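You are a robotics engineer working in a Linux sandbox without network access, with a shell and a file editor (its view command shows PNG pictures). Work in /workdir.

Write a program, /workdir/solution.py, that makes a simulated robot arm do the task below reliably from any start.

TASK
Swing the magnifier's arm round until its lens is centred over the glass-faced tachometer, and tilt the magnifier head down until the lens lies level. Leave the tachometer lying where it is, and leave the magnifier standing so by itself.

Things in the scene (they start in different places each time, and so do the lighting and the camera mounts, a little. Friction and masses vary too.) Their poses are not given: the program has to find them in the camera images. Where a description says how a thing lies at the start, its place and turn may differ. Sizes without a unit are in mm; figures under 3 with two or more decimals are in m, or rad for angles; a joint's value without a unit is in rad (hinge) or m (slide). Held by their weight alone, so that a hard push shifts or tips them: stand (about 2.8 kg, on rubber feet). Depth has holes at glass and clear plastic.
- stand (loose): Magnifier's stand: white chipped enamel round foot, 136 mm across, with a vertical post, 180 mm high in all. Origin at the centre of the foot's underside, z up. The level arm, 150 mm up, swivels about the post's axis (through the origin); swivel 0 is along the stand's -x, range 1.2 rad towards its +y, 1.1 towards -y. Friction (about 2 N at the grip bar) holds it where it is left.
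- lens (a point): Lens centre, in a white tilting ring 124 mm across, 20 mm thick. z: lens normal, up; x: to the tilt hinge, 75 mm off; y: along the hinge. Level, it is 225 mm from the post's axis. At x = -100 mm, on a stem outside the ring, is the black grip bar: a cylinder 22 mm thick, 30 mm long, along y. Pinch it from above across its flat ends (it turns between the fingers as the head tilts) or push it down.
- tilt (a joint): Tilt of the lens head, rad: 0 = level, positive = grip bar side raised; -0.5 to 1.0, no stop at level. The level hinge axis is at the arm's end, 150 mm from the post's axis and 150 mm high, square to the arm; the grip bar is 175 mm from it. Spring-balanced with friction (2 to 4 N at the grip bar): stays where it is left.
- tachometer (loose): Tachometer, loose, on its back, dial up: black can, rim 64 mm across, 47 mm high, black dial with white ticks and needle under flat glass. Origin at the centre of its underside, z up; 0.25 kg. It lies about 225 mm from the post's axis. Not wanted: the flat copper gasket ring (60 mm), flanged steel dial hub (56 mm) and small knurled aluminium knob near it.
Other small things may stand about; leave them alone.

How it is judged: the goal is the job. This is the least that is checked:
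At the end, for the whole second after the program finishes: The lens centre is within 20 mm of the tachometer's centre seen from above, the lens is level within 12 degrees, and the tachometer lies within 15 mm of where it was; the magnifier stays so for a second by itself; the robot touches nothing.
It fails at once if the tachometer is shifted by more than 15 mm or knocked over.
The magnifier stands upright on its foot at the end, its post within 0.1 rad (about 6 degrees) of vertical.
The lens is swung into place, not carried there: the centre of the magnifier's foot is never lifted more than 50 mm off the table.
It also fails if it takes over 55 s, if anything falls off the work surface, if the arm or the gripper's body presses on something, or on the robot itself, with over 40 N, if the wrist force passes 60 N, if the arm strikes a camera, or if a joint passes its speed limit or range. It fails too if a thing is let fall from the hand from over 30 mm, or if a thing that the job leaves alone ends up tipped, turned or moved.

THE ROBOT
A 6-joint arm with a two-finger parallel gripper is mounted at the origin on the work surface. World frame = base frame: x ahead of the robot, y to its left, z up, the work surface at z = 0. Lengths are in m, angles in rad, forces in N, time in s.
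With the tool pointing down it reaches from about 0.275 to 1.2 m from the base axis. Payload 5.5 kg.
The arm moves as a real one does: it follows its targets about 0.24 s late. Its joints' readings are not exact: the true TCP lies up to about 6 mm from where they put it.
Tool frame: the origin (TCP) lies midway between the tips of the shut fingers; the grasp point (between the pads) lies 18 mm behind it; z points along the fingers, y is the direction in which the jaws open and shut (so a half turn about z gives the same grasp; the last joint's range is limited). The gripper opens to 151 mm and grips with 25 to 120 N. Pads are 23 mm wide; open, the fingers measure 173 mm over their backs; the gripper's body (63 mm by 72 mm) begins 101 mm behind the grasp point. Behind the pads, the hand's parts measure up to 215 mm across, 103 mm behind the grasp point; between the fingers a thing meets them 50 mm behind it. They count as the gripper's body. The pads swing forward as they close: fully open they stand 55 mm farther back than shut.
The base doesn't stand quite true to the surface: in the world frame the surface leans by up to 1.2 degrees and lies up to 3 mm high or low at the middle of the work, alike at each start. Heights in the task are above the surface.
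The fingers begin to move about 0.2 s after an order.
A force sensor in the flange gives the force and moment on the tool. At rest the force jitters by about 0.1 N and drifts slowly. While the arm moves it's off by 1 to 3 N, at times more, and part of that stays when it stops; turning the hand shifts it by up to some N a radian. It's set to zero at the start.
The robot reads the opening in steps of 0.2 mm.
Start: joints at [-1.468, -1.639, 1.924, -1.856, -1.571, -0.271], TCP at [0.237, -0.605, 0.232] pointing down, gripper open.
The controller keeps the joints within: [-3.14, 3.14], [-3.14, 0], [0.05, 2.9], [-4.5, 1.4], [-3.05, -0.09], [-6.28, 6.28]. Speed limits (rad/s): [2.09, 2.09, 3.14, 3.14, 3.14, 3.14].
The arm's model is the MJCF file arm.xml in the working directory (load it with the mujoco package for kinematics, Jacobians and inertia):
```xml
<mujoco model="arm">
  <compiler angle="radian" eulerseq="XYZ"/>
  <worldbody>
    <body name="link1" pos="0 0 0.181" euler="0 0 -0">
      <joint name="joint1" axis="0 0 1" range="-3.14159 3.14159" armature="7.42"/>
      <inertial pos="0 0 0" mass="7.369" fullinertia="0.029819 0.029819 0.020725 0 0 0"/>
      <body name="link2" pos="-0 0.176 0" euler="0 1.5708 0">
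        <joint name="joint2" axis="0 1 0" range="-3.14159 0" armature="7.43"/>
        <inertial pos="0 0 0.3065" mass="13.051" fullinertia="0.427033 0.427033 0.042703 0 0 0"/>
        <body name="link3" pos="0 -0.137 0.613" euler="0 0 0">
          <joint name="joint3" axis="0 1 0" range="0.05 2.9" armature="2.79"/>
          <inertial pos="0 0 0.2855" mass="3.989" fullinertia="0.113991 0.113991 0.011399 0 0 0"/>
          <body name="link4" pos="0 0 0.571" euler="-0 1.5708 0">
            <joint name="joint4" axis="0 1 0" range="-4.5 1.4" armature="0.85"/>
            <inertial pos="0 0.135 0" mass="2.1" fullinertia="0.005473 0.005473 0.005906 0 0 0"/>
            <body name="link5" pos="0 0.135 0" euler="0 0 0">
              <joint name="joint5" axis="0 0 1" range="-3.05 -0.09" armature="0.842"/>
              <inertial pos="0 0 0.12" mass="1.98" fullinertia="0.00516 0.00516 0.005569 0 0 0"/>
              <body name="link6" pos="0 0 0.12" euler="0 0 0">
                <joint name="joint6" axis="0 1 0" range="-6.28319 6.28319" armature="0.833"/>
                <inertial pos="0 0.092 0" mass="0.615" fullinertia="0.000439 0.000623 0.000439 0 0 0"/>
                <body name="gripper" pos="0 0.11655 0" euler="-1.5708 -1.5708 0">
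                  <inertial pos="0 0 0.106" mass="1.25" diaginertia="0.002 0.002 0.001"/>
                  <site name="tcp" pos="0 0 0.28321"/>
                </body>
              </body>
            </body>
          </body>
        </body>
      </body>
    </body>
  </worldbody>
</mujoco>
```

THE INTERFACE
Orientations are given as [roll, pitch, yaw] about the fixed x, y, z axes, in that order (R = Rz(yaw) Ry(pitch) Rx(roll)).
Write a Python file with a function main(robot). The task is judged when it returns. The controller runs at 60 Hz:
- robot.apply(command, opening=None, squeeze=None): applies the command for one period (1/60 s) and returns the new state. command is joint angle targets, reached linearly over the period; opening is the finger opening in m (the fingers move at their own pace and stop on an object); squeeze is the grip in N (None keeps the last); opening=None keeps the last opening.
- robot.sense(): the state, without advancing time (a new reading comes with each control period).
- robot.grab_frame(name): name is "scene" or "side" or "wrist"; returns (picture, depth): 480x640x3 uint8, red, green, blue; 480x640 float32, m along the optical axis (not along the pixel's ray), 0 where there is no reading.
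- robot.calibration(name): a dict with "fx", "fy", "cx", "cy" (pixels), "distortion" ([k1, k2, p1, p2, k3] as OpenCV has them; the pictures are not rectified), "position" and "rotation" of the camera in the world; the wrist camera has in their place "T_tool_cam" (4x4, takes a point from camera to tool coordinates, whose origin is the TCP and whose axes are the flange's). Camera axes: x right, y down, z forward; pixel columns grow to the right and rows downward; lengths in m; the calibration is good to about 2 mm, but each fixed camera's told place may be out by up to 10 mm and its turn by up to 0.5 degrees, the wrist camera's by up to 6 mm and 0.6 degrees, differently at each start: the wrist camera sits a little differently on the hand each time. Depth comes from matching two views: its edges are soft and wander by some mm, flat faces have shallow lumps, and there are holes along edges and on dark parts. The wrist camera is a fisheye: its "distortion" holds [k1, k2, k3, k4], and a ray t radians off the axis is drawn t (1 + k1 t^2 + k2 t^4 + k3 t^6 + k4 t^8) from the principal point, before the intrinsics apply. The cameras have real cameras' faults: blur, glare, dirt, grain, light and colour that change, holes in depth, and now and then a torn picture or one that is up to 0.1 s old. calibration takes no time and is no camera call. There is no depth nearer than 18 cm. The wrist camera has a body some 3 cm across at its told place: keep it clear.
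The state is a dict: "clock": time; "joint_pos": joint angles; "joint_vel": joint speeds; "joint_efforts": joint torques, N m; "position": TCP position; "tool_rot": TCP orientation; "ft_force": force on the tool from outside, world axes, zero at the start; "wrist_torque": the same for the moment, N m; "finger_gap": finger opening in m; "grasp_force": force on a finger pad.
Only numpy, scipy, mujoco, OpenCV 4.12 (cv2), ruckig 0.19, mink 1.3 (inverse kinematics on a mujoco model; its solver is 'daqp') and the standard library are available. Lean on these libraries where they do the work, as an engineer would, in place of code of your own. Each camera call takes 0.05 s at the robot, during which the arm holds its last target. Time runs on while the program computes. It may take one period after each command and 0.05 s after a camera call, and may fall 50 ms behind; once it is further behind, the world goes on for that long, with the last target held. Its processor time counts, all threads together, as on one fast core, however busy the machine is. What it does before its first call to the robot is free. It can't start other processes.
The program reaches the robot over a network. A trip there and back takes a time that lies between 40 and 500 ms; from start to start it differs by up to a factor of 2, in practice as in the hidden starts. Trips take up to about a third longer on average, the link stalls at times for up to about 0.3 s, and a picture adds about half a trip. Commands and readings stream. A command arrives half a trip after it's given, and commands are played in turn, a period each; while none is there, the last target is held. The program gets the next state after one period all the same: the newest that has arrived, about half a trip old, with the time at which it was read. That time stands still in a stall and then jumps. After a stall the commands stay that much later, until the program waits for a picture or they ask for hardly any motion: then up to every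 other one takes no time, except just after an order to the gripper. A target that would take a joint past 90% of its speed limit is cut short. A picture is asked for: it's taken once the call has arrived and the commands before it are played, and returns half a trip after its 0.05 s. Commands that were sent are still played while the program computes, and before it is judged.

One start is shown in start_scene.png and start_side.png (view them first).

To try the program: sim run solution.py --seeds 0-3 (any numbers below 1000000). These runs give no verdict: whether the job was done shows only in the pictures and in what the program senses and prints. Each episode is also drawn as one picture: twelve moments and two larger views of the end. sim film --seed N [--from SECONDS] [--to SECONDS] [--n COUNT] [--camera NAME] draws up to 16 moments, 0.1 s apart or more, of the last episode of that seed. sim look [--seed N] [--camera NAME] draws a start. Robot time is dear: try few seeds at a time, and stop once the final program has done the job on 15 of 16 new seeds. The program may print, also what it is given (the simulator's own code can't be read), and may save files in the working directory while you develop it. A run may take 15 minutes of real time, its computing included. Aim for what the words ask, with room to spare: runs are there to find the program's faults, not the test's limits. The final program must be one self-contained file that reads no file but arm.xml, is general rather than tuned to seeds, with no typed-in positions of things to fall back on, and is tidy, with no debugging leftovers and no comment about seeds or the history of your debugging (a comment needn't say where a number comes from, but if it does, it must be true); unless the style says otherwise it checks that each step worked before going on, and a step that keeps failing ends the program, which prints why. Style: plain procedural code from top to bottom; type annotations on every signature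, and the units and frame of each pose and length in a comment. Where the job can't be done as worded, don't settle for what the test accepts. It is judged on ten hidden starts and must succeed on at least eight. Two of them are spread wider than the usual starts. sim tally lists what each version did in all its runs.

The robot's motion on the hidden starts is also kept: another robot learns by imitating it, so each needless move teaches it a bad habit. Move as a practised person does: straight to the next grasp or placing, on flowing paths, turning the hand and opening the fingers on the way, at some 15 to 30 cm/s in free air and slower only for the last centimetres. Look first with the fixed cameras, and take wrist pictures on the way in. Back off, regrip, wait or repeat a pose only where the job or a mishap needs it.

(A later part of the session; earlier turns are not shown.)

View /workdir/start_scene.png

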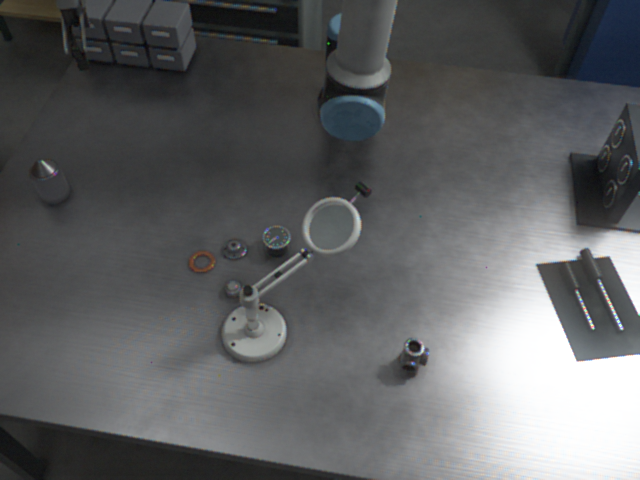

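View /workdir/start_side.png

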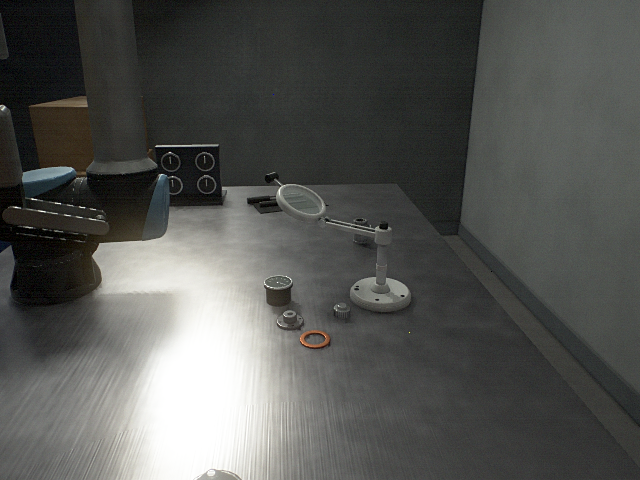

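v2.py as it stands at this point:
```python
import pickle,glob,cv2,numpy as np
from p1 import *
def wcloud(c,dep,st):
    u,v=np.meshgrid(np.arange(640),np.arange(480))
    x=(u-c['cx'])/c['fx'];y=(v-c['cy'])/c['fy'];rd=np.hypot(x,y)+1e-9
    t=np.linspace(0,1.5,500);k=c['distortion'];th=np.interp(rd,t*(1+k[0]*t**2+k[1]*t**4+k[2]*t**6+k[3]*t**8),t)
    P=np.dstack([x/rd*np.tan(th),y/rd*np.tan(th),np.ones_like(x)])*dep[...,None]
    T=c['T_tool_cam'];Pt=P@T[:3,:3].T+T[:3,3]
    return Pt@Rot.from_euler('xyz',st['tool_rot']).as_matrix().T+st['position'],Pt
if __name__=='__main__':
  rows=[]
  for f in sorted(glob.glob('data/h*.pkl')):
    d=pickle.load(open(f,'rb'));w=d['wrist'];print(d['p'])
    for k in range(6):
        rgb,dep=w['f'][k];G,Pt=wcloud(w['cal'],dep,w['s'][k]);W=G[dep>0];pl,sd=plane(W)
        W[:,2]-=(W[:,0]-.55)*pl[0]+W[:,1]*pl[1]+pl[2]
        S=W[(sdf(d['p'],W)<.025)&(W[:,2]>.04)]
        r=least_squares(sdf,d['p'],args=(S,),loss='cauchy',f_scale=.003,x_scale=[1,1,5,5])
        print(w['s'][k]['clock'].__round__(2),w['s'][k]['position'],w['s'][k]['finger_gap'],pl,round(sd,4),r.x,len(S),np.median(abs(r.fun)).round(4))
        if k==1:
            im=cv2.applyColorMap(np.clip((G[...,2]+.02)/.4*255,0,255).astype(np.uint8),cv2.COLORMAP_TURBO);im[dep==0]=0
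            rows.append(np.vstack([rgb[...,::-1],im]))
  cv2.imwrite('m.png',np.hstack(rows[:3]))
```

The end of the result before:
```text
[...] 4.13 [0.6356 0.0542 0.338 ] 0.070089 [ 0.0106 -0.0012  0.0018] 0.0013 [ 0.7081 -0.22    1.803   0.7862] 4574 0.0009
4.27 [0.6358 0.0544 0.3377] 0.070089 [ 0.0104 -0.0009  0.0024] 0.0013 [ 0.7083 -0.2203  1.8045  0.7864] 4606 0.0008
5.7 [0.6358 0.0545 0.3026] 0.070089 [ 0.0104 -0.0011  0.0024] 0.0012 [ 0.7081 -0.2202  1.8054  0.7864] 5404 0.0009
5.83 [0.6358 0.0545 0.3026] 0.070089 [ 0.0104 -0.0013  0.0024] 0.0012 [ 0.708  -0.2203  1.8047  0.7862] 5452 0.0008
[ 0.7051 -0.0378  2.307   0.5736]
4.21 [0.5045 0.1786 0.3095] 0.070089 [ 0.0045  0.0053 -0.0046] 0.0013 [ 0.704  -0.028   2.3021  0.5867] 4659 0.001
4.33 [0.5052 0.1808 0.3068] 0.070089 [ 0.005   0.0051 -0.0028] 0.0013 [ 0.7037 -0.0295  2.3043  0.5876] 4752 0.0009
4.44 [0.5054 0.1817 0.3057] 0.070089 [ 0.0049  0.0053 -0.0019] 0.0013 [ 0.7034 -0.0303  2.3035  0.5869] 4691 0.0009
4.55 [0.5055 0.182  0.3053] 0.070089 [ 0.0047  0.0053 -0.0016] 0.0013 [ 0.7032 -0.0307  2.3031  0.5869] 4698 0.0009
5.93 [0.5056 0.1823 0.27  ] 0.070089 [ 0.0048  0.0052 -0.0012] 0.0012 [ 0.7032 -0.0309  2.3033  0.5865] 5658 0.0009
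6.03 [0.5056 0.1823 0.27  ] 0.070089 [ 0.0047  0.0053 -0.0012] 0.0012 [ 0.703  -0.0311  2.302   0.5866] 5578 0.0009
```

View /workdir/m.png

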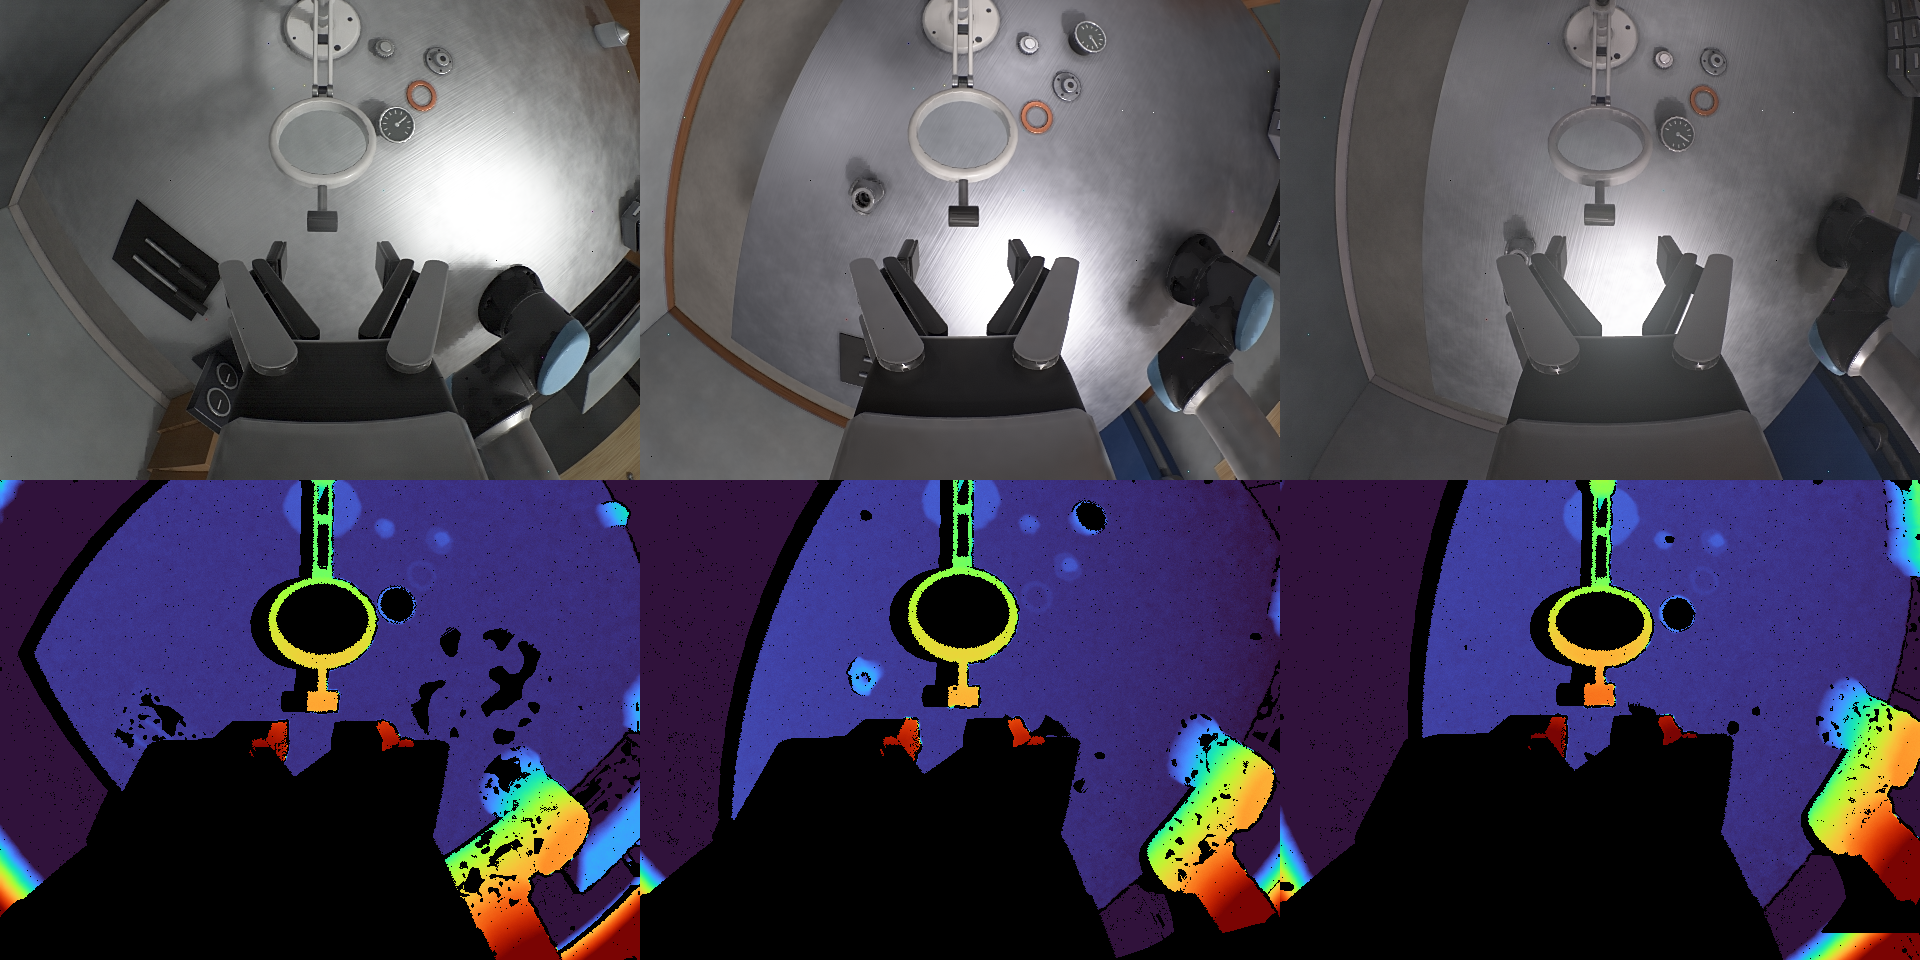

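```bash
cd /workdir; cat > v3.py <<'E'
from v2 import *
rows=[];allq=[]
def H(x,y,x0,y0,w=.12,h=.06,s=4,g=70):
    hh=np.histogram2d(-y,x,bins=(int(h*1000),int(w*1000)),range=[[-y0-h,-y0],[x0,x0+w]])[0]
    return cv2.resize(np.clip(np.sqrt(hh)*g,0,255).astype(np.uint8),None,fx=s,fy=s,interpolation=0)
for f in sorted(glob.glob('data/h*.pkl')):
    d=pickle.load(open(f,'rb'));w=d['wrist'];Q=[]
    for k in range(4):
        rgb,dep=w['f'][k];G,Pt=wcloud(w['cal'],dep,w['s'][k]);P=Pt[dep>0]
        P=P[(abs(P[:,0])<.04)&(abs(P[:,1])<.07)&(P[:,2]<.02)&(P[:,2]>-.07)];Q.append(P)
        o=[]
        for s in(-1,1):
            A=P[P[:,1]*s>0];A=A[A[:,2]>-.035];o+=[len(A),*np.percentile(A[:,0],[50,80,95])*1e3,*np.percentile(A[:,1]*s,[10,30,50])*1e3,np.percentile(A[:,2],95)*1e3]
        print(np.round(o,1))
        W=G[dep>0];pl,sd=plane(W);W[:,2]-=(W[:,0]-.55)*pl[0]+W[:,1]*pl[1]+pl[2]
        S=W[(sdf(d['p'],W)<.025)&(W[:,2]>.04)]
        r=least_squares(sdf,d['p'],args=(S,),loss='cauchy',f_scale=.003,x_scale=[1,1,5,5])
        allq.append(np.c_[loc(r.x,W)])
    P=np.vstack(Q)
    rows.append(np.hstack([H(P[:,1],P[:,0],-.06,-.03),H(P[:,1],-P[:,2],-.06,-.01),H(P[:,0],-P[:,2],-.06,-.01)]))
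cv2.imwrite('m.png',np.vstack(rows))
Q=np.vstack(allq);Q=Q[(abs(Q[:,1])<.08)&(Q[:,0]<.33)];hd=(Q[:,0]>.14)&(Q[:,2]>.1);A=Q[Q[:,2]>.12];F=Q[(Q[:,2]>.012)&(Q[:,2]<.04)]
k=dict(w=.3,h=.2,s=3,g=35)
cv2.imwrite('w.png',np.vstack([np.hstack([H(Q[:,0],Q[:,2],-.1,-.01,**k),H(A[:,0],A[:,1],-.1,-.1,**k)]),np.hstack([H(Q[hd,3],Q[hd,4],-.05,-.1,**k),H(Q[hd,3],Q[hd,1],-.05,-.1,**k)]),np.hstack([H(F[:,0],F[:,1],-.1,-.1,**k),H(np.hypot(Q[:,0],Q[:,1]),Q[:,2],0,-.01,**k)])]))
E
python v3.py
```

View /workdir/m.png

View /workdir/w.png

```text
[262.    7.1   7.7   8.3  33.   33.8  35.7  -0.2 212.    7.1   7.7   8.3  37.4  38.6  40.6 -10. ]
[263.    6.9   7.9   8.5  32.6  33.3  35.2  -0.4 207.    7.1   7.7   8.1  37.4  39.1  41.   -9.3]
[246.    7.4   8.1   8.6  32.7  33.6  35.5  -3.7 202.    7.3   8.    8.3  37.3  38.6  40.6  -9.1]
[263.    7.3   8.1   8.5  32.6  33.3  35.2  -6.2 202.    7.2   8.    8.4  37.3  38.2  40.5 -10.1]
[246.    8.8  10.   10.4  38.7  39.8  41.8  -4.3 197.    8.6   9.4   9.8  30.5  32.   34.1  -7.1]
[249.    9.   10.1  10.5  38.6  40.   41.9  -5.3 198.    9.1   9.9  10.3  30.6  31.9  33.9  -8.2]
[256.    9.2  10.3  10.8  38.8  39.6  41.5  -8.3 198.    9.1   9.9  10.3  30.5  31.9  33.7  -1.6]
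[227.    9.2  10.3  10.7  38.8  39.8  41.8  -6.3 212.    8.8   9.5   9.9  30.7  32.1  34.3  -4. ]
[200.   12.9  13.6  13.9  32.5  33.6  35.5  -6.4 178.   12.7  13.8  14.2  37.2  38.   40.2  -9. ]
[200.   12.8  13.4  13.8  32.9  34.   35.8  -0.5 188.   12.6  13.8  14.2  37.2  38.7  40.5  -6.9]
[204.   12.8  13.8  14.1  32.9  33.8  35.9  -5.3 187.   12.9  13.9  14.2  37.4  38.4  40.6 -11.3]
[182.   12.6  13.5  13.8  32.8  34.1  36.3  -6.6 186.   12.5  13.6  14.   37.1  38.6  40.4 -11.6]
[245.   10.5  11.3  11.9  36.7  37.5  39.5  -8.6 182.    9.6  10.2  10.6  33.4  35.   37.   -7.1]
[233.   10.6  11.3  11.6  37.1  38.1  39.9  -4.7 166.    8.9   9.9  10.3  33.6  34.9  36.9  -0.4]
[244.   10.2  11.   11.3  36.8  37.4  39.4  -0.3 187.    9.3  10.3  10.9  33.7  35.   37.   -0.2]
[248.   10.2  11.   11.4  37.   37.8  39.5  -4.1 188.    9.3  10.2  10.8  33.5  34.8  37.1  -5. ]
```

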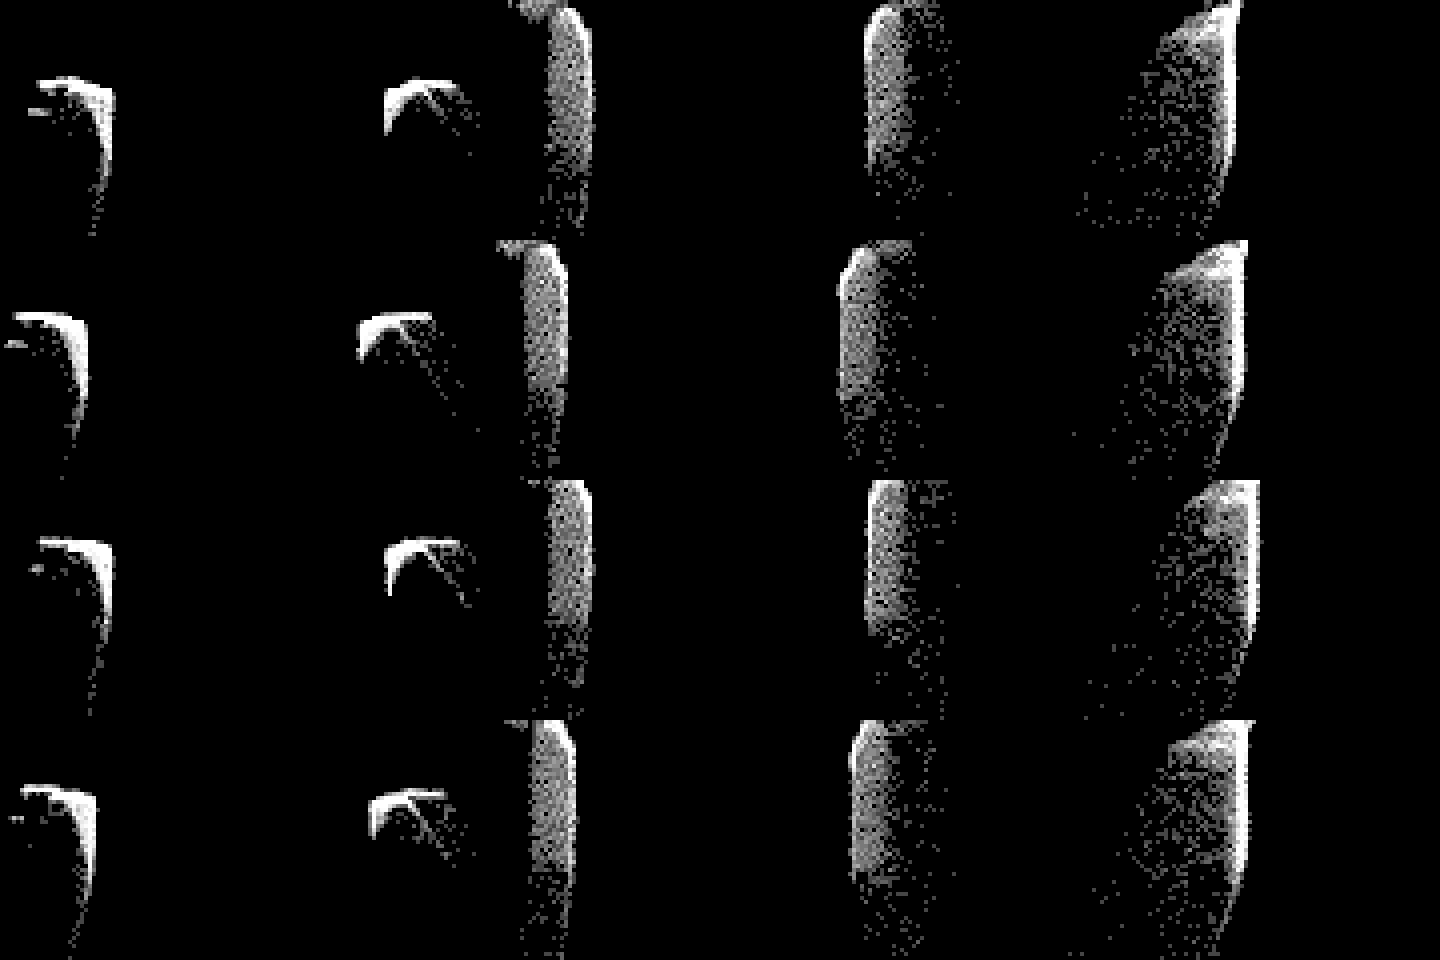

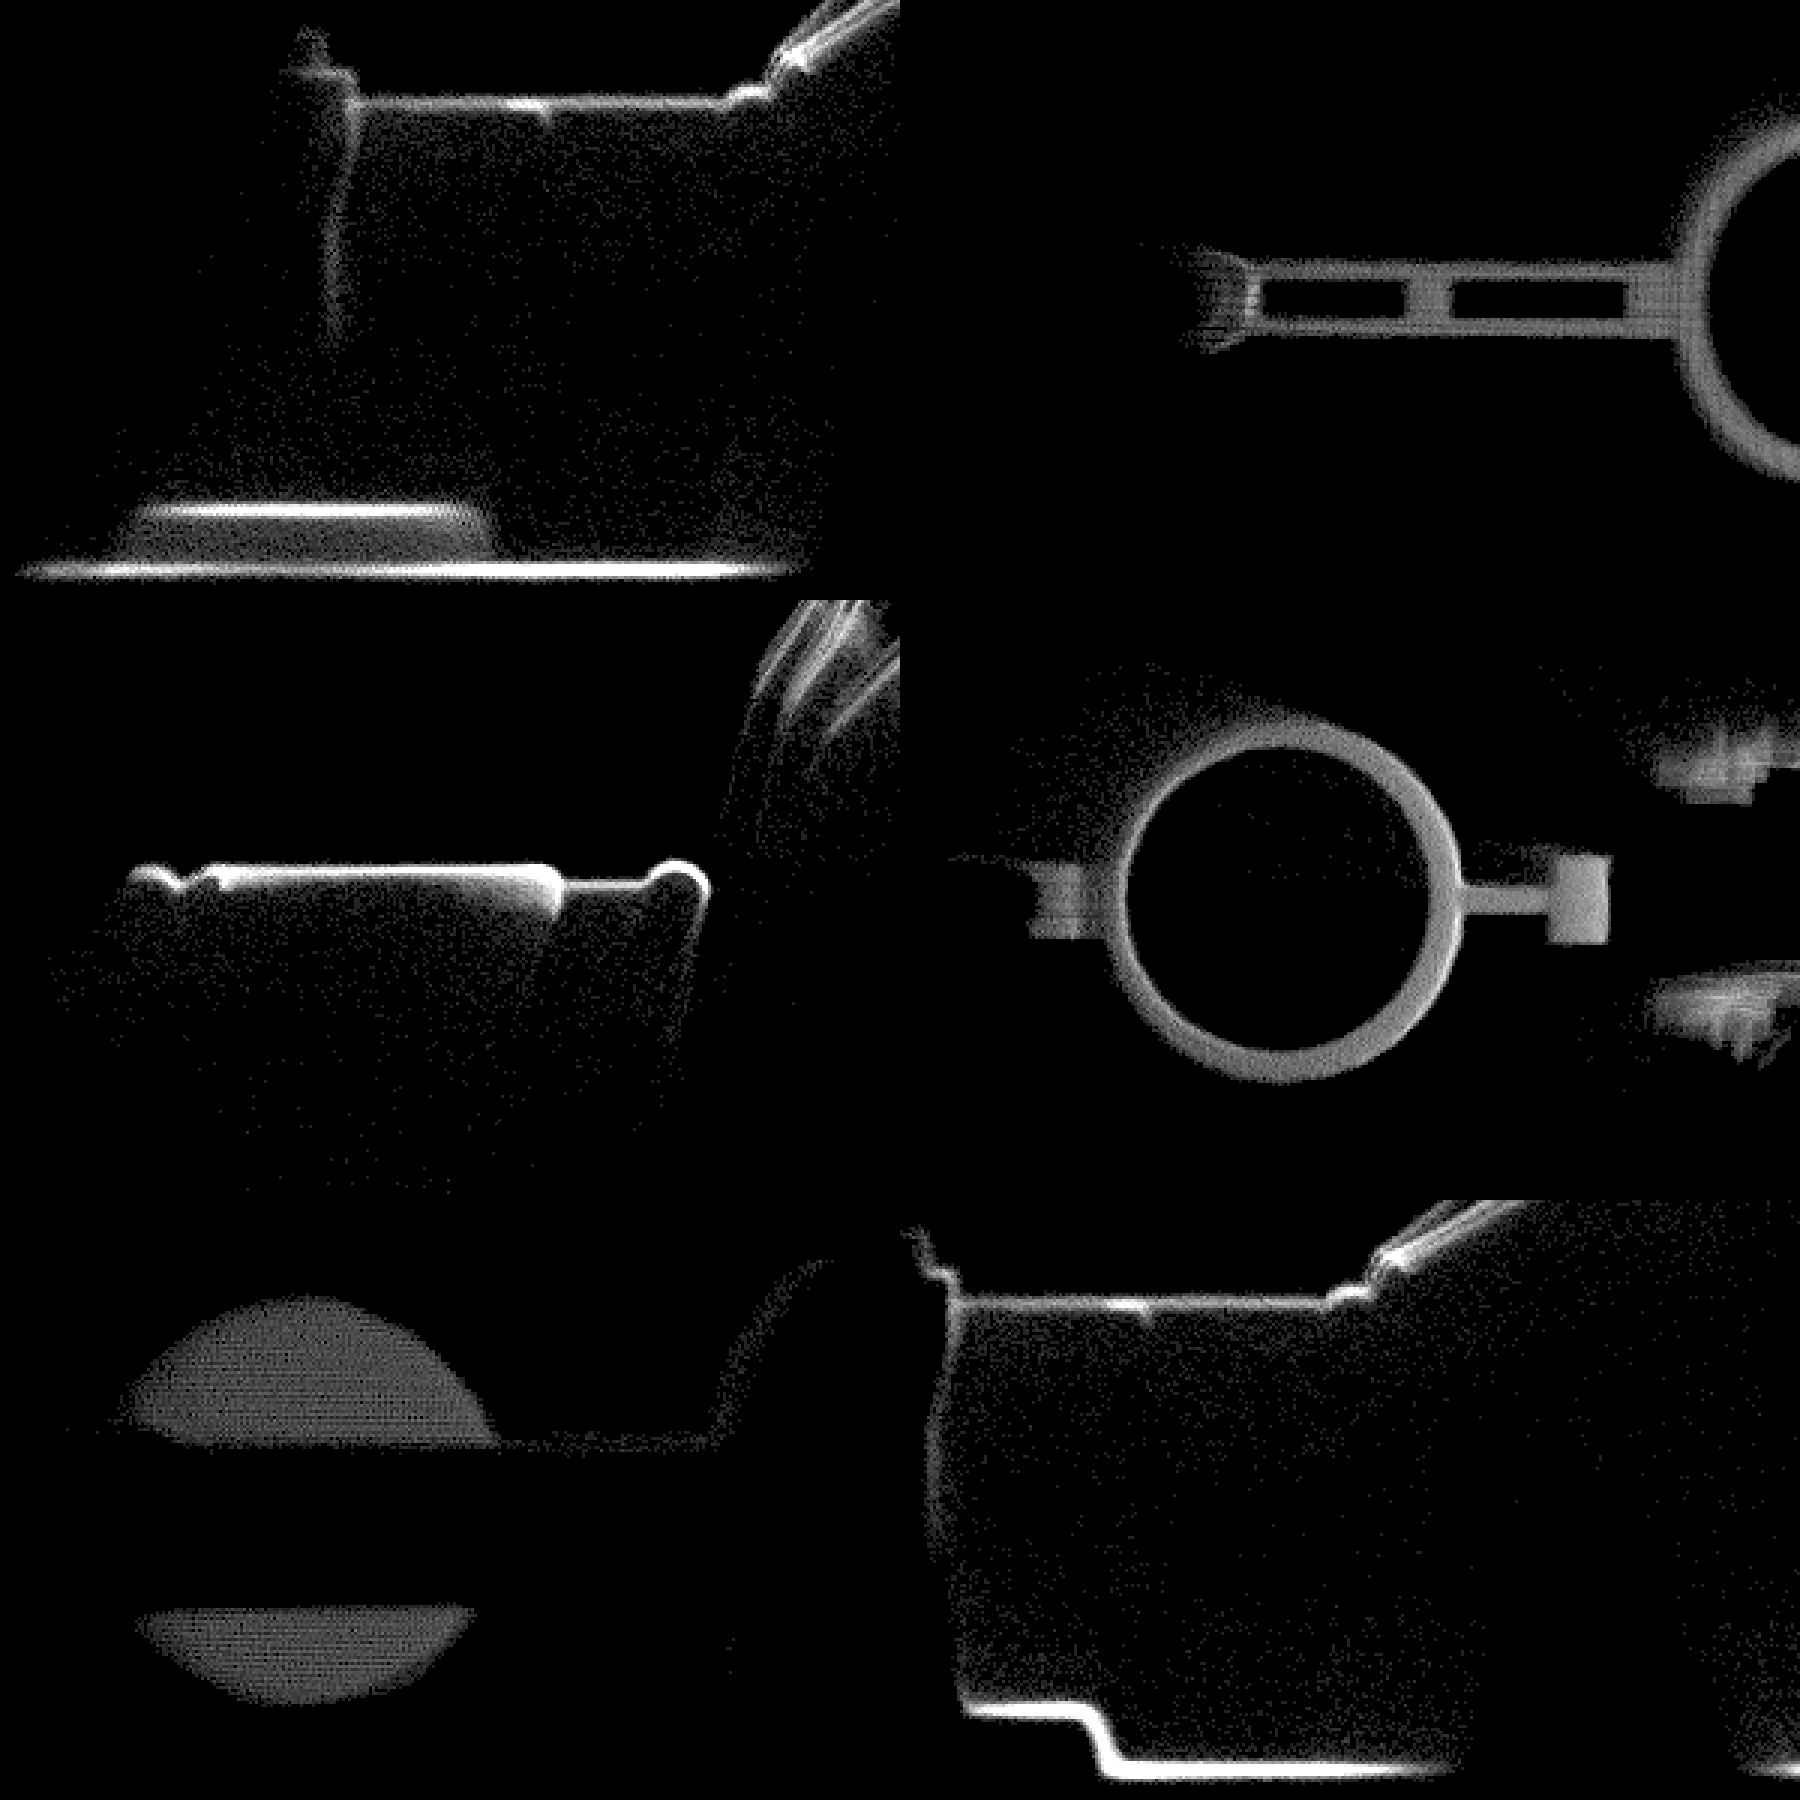

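```bash
cd /workdir; cat > solution.py <<'E'
"""Swing the magnifier's lens over the tachometer and tilt it level.

The fixed cameras find the magnifier and the tachometer; one wrist picture on the way down
sharpens both. The hand pinches the grip bar, takes it along one arc that swivels and tilts
together, lets go, rises, and checks the result with the wrist camera.

Units: m, rad, s, N. Frames:
  world  the robot's base frame.
  table  the world frame, turned and shifted slightly so that the work surface is z = 0.
  tool   origin at the TCP, z along the fingers, y along the jaws' travel.
Arrays that are passed about:
  magnifier  [post x, post y (m), heading of its arm, tilt (rad)], table frame.
  hand       [TCP x, y, z (m), yaw (rad)] with the fingers pointing down, table frame.
  table      4x4 transform (m) that takes a point from the table frame to the world frame.
  view       dict of one picture: "grey" and "depth" (m) images, "points" (m, table frame, per
             pixel, NaN at holes), "camera" (4x4, m, camera to table frame), "calibration".
"""
from typing import Any

import cv2
import mink
import mujoco
import numpy as np
import ruckig
from scipy.optimize import least_squares
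from scipy.spatial import cKDTree
from scipy.spatial.transform import Rotation

# Magnifier and tachometer, m; heights are above the work surface.
ARM_HEIGHT = 0.150
ARM_LENGTH = 0.150      # post axis to tilt hinge
HINGE_TO_LENS = 0.075
HINGE_TO_BAR = 0.175
BAR_LENGTH = 0.030
DIAL_HEIGHT = 0.047
DIAL_RADIUS = 0.032
TILT_RANGE = (-0.5, 1.0)  # rad

# Hand, m, along the tool axes.
GRASP_DEPTH = 0.018     # TCP to grasp point
PAD_HALF_WIDTH = 0.0115
OPENING = 0.070
HOVER = 0.065           # height of the TCP above the bar's axis for wrist pictures
SQUEEZE = 25.0          # N: light, so that the bar can turn between the pads

# Motion.
PERIOD = 1 / 60         # s
FREE_SPEED = 0.30       # m/s
NEAR_SPEED = 0.12       # m/s
SWING_SPEED = 0.15      # m/s
FORCE_LIMIT = 20.0      # N: more than this on the hand is a mishap

# What counts as done.
CENTRE_TOLERANCE = 0.010  # m, lens centre to dial centre seen from above
TILT_TOLERANCE = 0.08     # rad
TRIES = 3

MAP_STEP = 0.002        # m per cell of the top-down maps
MAP_REACH = 0.31        # m from the post to the maps' edges

ARM = mink.Configuration(mujoco.MjModel.from_xml_path("arm.xml"))  # holds the last command
TCP_TASK = mink.FrameTask("tcp", "site", position_cost=1.0, orientation_cost=0.5)


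# ---------------------------------------------------------------- pictures to points

def transform(position: np.ndarray, angles: np.ndarray) -> np.ndarray:
    """4x4 pose from a position (m) and roll, pitch, yaw (rad) in the parent frame."""
    pose = np.eye(4)
    pose[:3, :3] = Rotation.from_euler("xyz", angles).as_matrix()
    pose[:3, 3] = position
    return pose


def moved(pose: np.ndarray, points: np.ndarray) -> np.ndarray:
    """Points (m) taken from the child frame of a 4x4 pose to its parent frame."""
    return points @ pose[:3, :3].T + pose[:3, 3]


def fisheye_radius(angle: np.ndarray, calibration: dict) -> np.ndarray:
    """Distance from the principal point (focal lengths) of a ray at an angle (rad) off axis."""
    return angle * np.polyval([*calibration["distortion"][::-1], 1.0], angle ** 2)


def camera_points(depth: np.ndarray, calibration: dict) -> np.ndarray:
    """Each pixel's point (m, camera frame); NaN at holes. The fixed cameras are pinholes."""
    x, y = np.meshgrid((np.arange(depth.shape[1]) - calibration["cx"]) / calibration["fx"],
                       (np.arange(depth.shape[0]) - calibration["cy"]) / calibration["fy"])
    if "T_tool_cam" in calibration:
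        angles = np.linspace(0.0, 1.5, 500)
        radius = np.hypot(x, y) + 1e-9
        scale = np.interp(radius, fisheye_radius(angles, calibration), np.tan(angles)) / radius
        x, y = x * scale, y * scale
    z = np.where(depth > 0, depth, np.nan)
    return np.dstack([x * z, y * z, z])


def pixels(view: dict, points: np.ndarray) -> tuple[np.ndarray, np.ndarray]:
    """Pixel columns and rows at which points (m, table frame) appear in a view."""
    calibration = view["calibration"]
    x, y, z = np.moveaxis(moved(np.linalg.inv(view["camera"]), points), -1, 0)
    if "T_tool_cam" in calibration:
        radius = np.hypot(x, y) + 1e-9
        scale = fisheye_radius(np.arctan2(radius, z), calibration) / radius
    else:
        scale = 1 / z
    return ((calibration["fx"] * x * scale + calibration["cx"]).astype(np.float32),
            (calibration["fy"] * y * scale + calibration["cy"]).astype(np.float32))


def fit_table(points: np.ndarray, pivot: np.ndarray) -> np.ndarray:
    """Table transform (4x4, m) fitted to a picture's points (m, world frame).

    The table frame is turned about the pivot (m, world frame), whose x and y it shares.
    """
    sample = points[::4, ::4].reshape(-1, 3) - [pivot[0], pivot[1], 0.0]
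    sample = sample[(np.abs(sample[:, 2]) < 0.05) & (np.hypot(sample[:, 0], sample[:, 1]) < 0.5)]
    design = np.c_[sample[:, :2], np.ones(len(sample))]
    keep = np.ones(len(sample), bool)
    for band in (0.020, 0.010, 0.006, 0.005):  # m
        slope_x, slope_y, height = plane = np.linalg.lstsq(design[keep], sample[keep, 2])[0]
        keep = np.abs(design @ plane - sample[:, 2]) < band
    table = transform(pivot, np.array([slope_y, -slope_x, 0.0]))
    table[:3, 3] = moved(table, np.array([-pivot[0], -pivot[1], height - pivot[2]]))
    return table


def make_view(picture: np.ndarray, points: np.ndarray, camera: np.ndarray, calibration: dict,
              pivot: np.ndarray) -> dict:
    """A view from camera points (m), the camera's world pose (4x4, m) and a pivot (m, world)."""
    table = fit_table(moved(camera, points[::2, ::2]), pivot)
    camera = np.linalg.inv(table) @ camera
    return {"grey": cv2.cvtColor(picture, cv2.COLOR_RGB2GRAY), "points": moved(camera, points),
            "camera": camera, "table": table, "calibration": calibration}


def fixed_view(robot: Any, name: str) -> dict:
    """Take a picture with a fixed camera."""
    calibration = robot.calibration(name)
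    picture, depth = robot.grab_frame(name)
    camera = transform(calibration["position"], calibration["rotation"])
    points = camera_points(depth, calibration)
    world = moved(camera, points[::8, ::8]).reshape(-1, 3)
    middle = np.median(world[np.abs(world[:, 2]) < 0.03], axis=0)  # m, world, on the surface
    return make_view(picture, points, camera, calibration, middle)


def mount_error(points: np.ndarray, gap: float) -> np.ndarray:
    """Shift (m, tool frame) that puts the pads among the points (m, tool) where they really are.

    The camera sees each pad's inner face and the edge that faces it. The gap is in m.
    """
    x, y, z = np.moveaxis(points, -1, 0)
    at_pads = (np.abs(x) < 0.025) & (np.abs(np.abs(y) - gap / 2) < 0.02) & (np.abs(z + 0.022) < 0.014)
    pads = [at_pads & (y > 0), at_pads & (y < 0)]
    if min(pad.sum() for pad in pads) < 30:
        return np.zeros(3)
    edge = np.mean([np.percentile(x[pad], 90) for pad in pads])
    middle = (np.percentile(y[pads[0]], 20) + np.percentile(y[pads[1]], 80)) / 2
    return np.array([PAD_HALF_WIDTH - edge, -middle, 0.0])


def wrist_view(robot: Any) -> dict:
    """Take a wrist picture, its camera's place corrected by where the pads appear in it."""
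    calibration = robot.calibration("wrist")
    before = robot.sense()
    picture, depth = robot.grab_frame("wrist")
    after = robot.sense()
    tool = transform((before["position"] + after["position"]) / 2, after["tool_rot"])
    points = camera_points(depth, calibration)
    mount = np.array(calibration["T_tool_cam"])
    mount[:3, 3] += mount_error(moved(mount, points[depth < 0.3]), after["finger_gap"])
    return make_view(picture, points, tool @ mount, calibration, tool[:3, 3])


# ---------------------------------------------------------------- the magnifier

def on_head(magnifier: np.ndarray, along: Any, across: Any = 0.0) -> np.ndarray:
    """Point (m, table frame) of the head, `along` from the hinge and `across` to its left (m)."""
    x, y, heading, tilt = np.moveaxis(magnifier, -1, 0)
    reach = ARM_LENGTH + along * np.cos(tilt)
    return np.stack(np.broadcast_arrays(x + reach * np.cos(heading) - across * np.sin(heading),
                                        y + reach * np.sin(heading) + across * np.cos(heading),
                                        ARM_HEIGHT + along * np.sin(tilt)), axis=-1)


def cylinder_distance(radial: np.ndarray, axial: np.ndarray, radius: float, half: float) -> np.ndarray:
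    """Signed distance (m) to a cylinder, from coordinates (m) about its centre and axis."""
    out_r, out_a = radial - radius, np.abs(axial) - half
    return np.hypot(np.maximum(out_r, 0), np.maximum(out_a, 0)) + np.minimum(np.maximum(out_r, out_a), 0)


def magnifier_distance(magnifier: np.ndarray, points: np.ndarray) -> np.ndarray:
    """Signed distance (m) from points (m, table frame) to the magnifier above its foot."""
    x, y, heading, tilt = magnifier
    dx, dy, up = (points - [x, y, ARM_HEIGHT]).T
    out = dx * np.cos(heading) + dy * np.sin(heading)
    across = dy * np.cos(heading) - dx * np.sin(heading)
    along = (out - ARM_LENGTH) * np.cos(tilt) + up * np.sin(tilt)
    normal = up * np.cos(tilt) - (out - ARM_LENGTH) * np.sin(tilt)
    from_post = np.hypot(dx, dy)
    from_ring = np.abs(np.hypot(along - HINGE_TO_LENS, across) - 0.0565)
    return np.min([
        cylinder_distance(from_post, up + 0.060, 0.011, 0.090),                             # post
        cylinder_distance(from_post, up, 0.018, 0.016),                                     # collar
        cylinder_distance(np.hypot(np.abs(across) - 0.009, up), out - 0.075, 0.004, 0.075),  # rods
        cylinder_distance(np.hypot(along, normal), across, 0.009, 0.013),                   # hinge
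        cylinder_distance(from_ring, normal, 0.0015, 0.006) - 0.004,                        # ring
        cylinder_distance(np.hypot(across, normal), along - 0.150, 0.005, 0.020),           # stem
        cylinder_distance(np.hypot(along - HINGE_TO_BAR, normal), across, 0.011, BAR_LENGTH / 2),
    ], axis=0)


def skeleton(magnifier: np.ndarray) -> np.ndarray:
    """Points (m, table frame) along the arm, ring and bar; takes many magnifiers at once."""
    magnifier = magnifier[..., None, :]
    turn = np.linspace(0, 2 * np.pi, 12, endpoint=False)
    head = on_head(magnifier, np.r_[HINGE_TO_LENS + 0.057 * np.cos(turn), HINGE_TO_BAR],
                   np.r_[0.057 * np.sin(turn), 0.0])
    arm = on_head(magnifier * [1, 1, 1, 0], np.linspace(-ARM_LENGTH, 0.0, 6))
    return np.concatenate([arm, head], axis=-2)


def raised_points(view: dict) -> np.ndarray:
    """The view's points (m, table frame) at the heights of the post, arm and head."""
    height = view["points"][..., 2]
    return view["points"][(height > 0.05) & (height < 0.34)]


def fit_magnifier(view: dict, guess: np.ndarray) -> np.ndarray | None:
    """The magnifier (table frame) near a guess, or None if the view doesn't bear it out."""
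    points = raised_points(view)
    points = points[np.hypot(*(points[:, :2] - guess[:2]).T) < 0.38]
    magnifier = guess
    for band, noise in ((0.030, 0.005), (0.010, 0.002)):  # m
        near = points[magnifier_distance(magnifier, points) < band]
        if len(near) < 200:
            return None
        magnifier = least_squares(magnifier_distance, magnifier, args=(near[::1 + len(near) // 2000],),
                                  loss="cauchy", f_scale=noise, x_scale=[1, 1, 5, 5],
                                  ftol=1e-4, max_nfev=25).x
    covered = np.mean(cKDTree(near).query(skeleton(magnifier))[0] < 0.018)
    fits = np.median(np.abs(magnifier_distance(magnifier, near))) < 0.004
    return magnifier if covered > 0.7 and fits else None


def search_magnifier(view: dict) -> np.ndarray | None:
    """The magnifier (table frame) anywhere in a fixed camera's view, or None."""
    cell = 0.01  # m
    points = view["points"].reshape(-1, 3)
    points = points[(points[:, 2] > 0.013) & (points[:, 2] < 0.34) & (np.hypot(*points[:, :2].T) < 1.3)]
    cells = np.round(points / cell).astype(np.int64)
    points = points[np.unique(cells @ [1 << 20, 1 << 10, 1], return_index=True)[1]]
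    tree = cKDTree(points)

    # A post has a shaft, a top, a low round foot, and nothing close beside the shaft.
    posts = points[np.abs(points[:, 2] - 0.165) < 0.012] * [1, 1, 0]
    turn = np.linspace(0, 2 * np.pi, 10, endpoint=False)
    circle = np.c_[np.cos(turn), np.sin(turn), np.zeros_like(turn)]
    solid = np.r_[0.045 * circle + [0, 0, 0.020], np.linspace([0, 0, 0.05], [0, 0, 0.17], 5)]
    empty = 0.055 * circle + [0, 0, 0.075]
    score = ((tree.query(posts[:, None] + solid, distance_upper_bound=0.016)[0] < 1).mean(axis=1)
             - (tree.query(posts[:, None] + empty, distance_upper_bound=0.016)[0] < 1).mean(axis=1))

    headings, tilts = np.meshgrid(np.arange(0, 2 * np.pi, 0.08), np.arange(*TILT_RANGE, 0.12))
    for _ in range(TRIES):
        if not np.any(score > 0.5):
            break
        at_best = np.linalg.norm(posts - posts[score.argmax()], axis=1) < 0.04
        post = posts[at_best & (score > score.max() - 0.1)].mean(axis=0)
        score[at_best] = 0
        guesses = np.stack(np.broadcast_arrays(post[0], post[1], headings.ravel(), tilts.ravel()), axis=-1)
        misses = np.minimum(tree.query(skeleton(guesses), distance_upper_bound=0.03)[0], 0.03)
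        magnifier = fit_magnifier(view, guesses[misses.sum(axis=1).argmin()])
        if magnifier is not None:
            return magnifier
    return None
E
cat > t1.py <<'E'
import pickle,glob,time,numpy as np,cv2
import solution as S
np.set_printoptions(precision=4,suppress=True,linewidth=200)
class Fake:
    def __init__(s,d,k=0): s.d=d;s.k=k
    def calibration(s,n): return s.d[n]['cal']
    def grab_frame(s,n): f=s.d[n]['f'];return f[min(s.k,len(f)-1)]
    def sense(s): return s.d['wrist']['s'][s.k]
def ortho(v,m):
    g=np.arange(-.31,.31,.002);X,Y=np.meshgrid(g+m[0],g+m[1]);u,w=S.pixels(v,np.dstack([X,Y,np.full_like(X,.047)]))
    gr=cv2.remap(v['grey'],u,w,cv2.INTER_LINEAR);h=cv2.remap(v['points'][...,2].astype(np.float32),u,w,cv2.INTER_NEAREST)
    im=cv2.applyColorMap(np.clip(np.nan_to_num(h)/.08*255,0,255).astype(np.uint8),cv2.COLORMAP_TURBO);im[np.isnan(h)]=0
    return np.hstack([cv2.cvtColor(gr,8)[50:260,:130],im[50:260,:130]])
if __name__=='__main__':
  rows=[]
  for f in sorted(glob.glob('data/[gh]*.pkl')):
    d=pickle.load(open(f,'rb'));r=[]
    for n in('scene','side'):
        t=time.process_time();v=S.fixed_view(Fake(d),n);t1=time.process_time();m=S.search_magnifier(v);print(n,m,round(t1-t,3),round(time.process_time()-t1,3))
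        r.append(ortho(v,m))
    if 'p' in d:
        t=time.process_time();v=S.wrist_view(Fake(d,3));t1=time.process_time();m=S.fit_magnifier(v,m);print('wrist',m,round(t1-t,3),round(time.process_time()-t1,3))
        r.append(ortho(v,m));rows.append(np.hstack(r))
  cv2.imwrite('m.png',cv2.resize(np.vstack(rows),None,fx=2.2,fy=2.2,interpolation=0))
E
OMP_NUM_THREADS=1 OPENBLAS_NUM_THREADS=1 python t1.py
```

View /workdir/m.png

```text
scene [ 0.6462 -0.1809  1.7537  0.7741] 0.036 0.075
side [ 0.6557 -0.186   1.7449  0.776 ] 0.021 0.086
scene [ 0.6571 -0.0299  2.1682  0.5393] 0.015 0.089
side [ 0.6602 -0.0172  2.1463  0.5639] 0.012 0.055
scene [ 0.7823 -0.1031  2.3666  0.7932] 0.015 0.049
side [ 0.7807 -0.1034  2.3487  0.8266] 0.01 0.053
scene [0.7823 0.1073 2.7685 0.6718] 0.011 0.048
side [0.7885 0.1042 2.7842 0.6876] 0.011 0.035
scene [ 0.7464 -0.027   2.2527  0.4876] 0.015 0.064
side [ 0.7481 -0.029   2.2335  0.5037] 0.01 0.035
scene [ 0.6842 -0.0201  2.2453  0.7509] 0.01 0.053
side [ 0.6792 -0.0132  2.2321  0.7509] 0.011 0.037
scene [ 0.712  -0.0703  2.3878  0.5275] 0.02 0.049
side [ 0.7118 -0.0602  2.3637  0.5374] 0.01 0.043
scene [ 0.6981 -0.1441  1.8596  0.655 ] 0.01 0.051
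side [ 0.696  -0.1433  1.8506  0.6829] 0.009 0.035
scene [0.7228 0.0609 2.5195 0.6218] 0.011 0.056
side [0.7333 0.0753 2.5941 0.6675] 0.01 0.034
wrist [0.7353 0.0657 2.5336 0.617 ] 0.019 0.028
scene [ 0.7749 -0.1183  2.0945  0.5662] 0.01 0.04
side [ 0.7687 -0.1179  2.0849  0.5636] 0.01 0.034
wrist [ 0.7725 -0.1329  2.0837  0.5419] 0.019 0.026
scene [ 0.7039 -0.2048  1.8213  0.8104] 0.01 0.048
side [ 0.7009 -0.2056  1.815   0.8197] 0.01 0.044
wrist [ 0.708  -0.218   1.8022  0.7859] 0.02 0.019
scene [ 0.7102 -0.0344  2.3142  0.5704] 0.01 0.056
side [ 0.7    -0.0394  2.3012  0.5943] 0.01 0.044
wrist [ 0.702  -0.0329  2.3038  0.5878] 0.021 0.05
```

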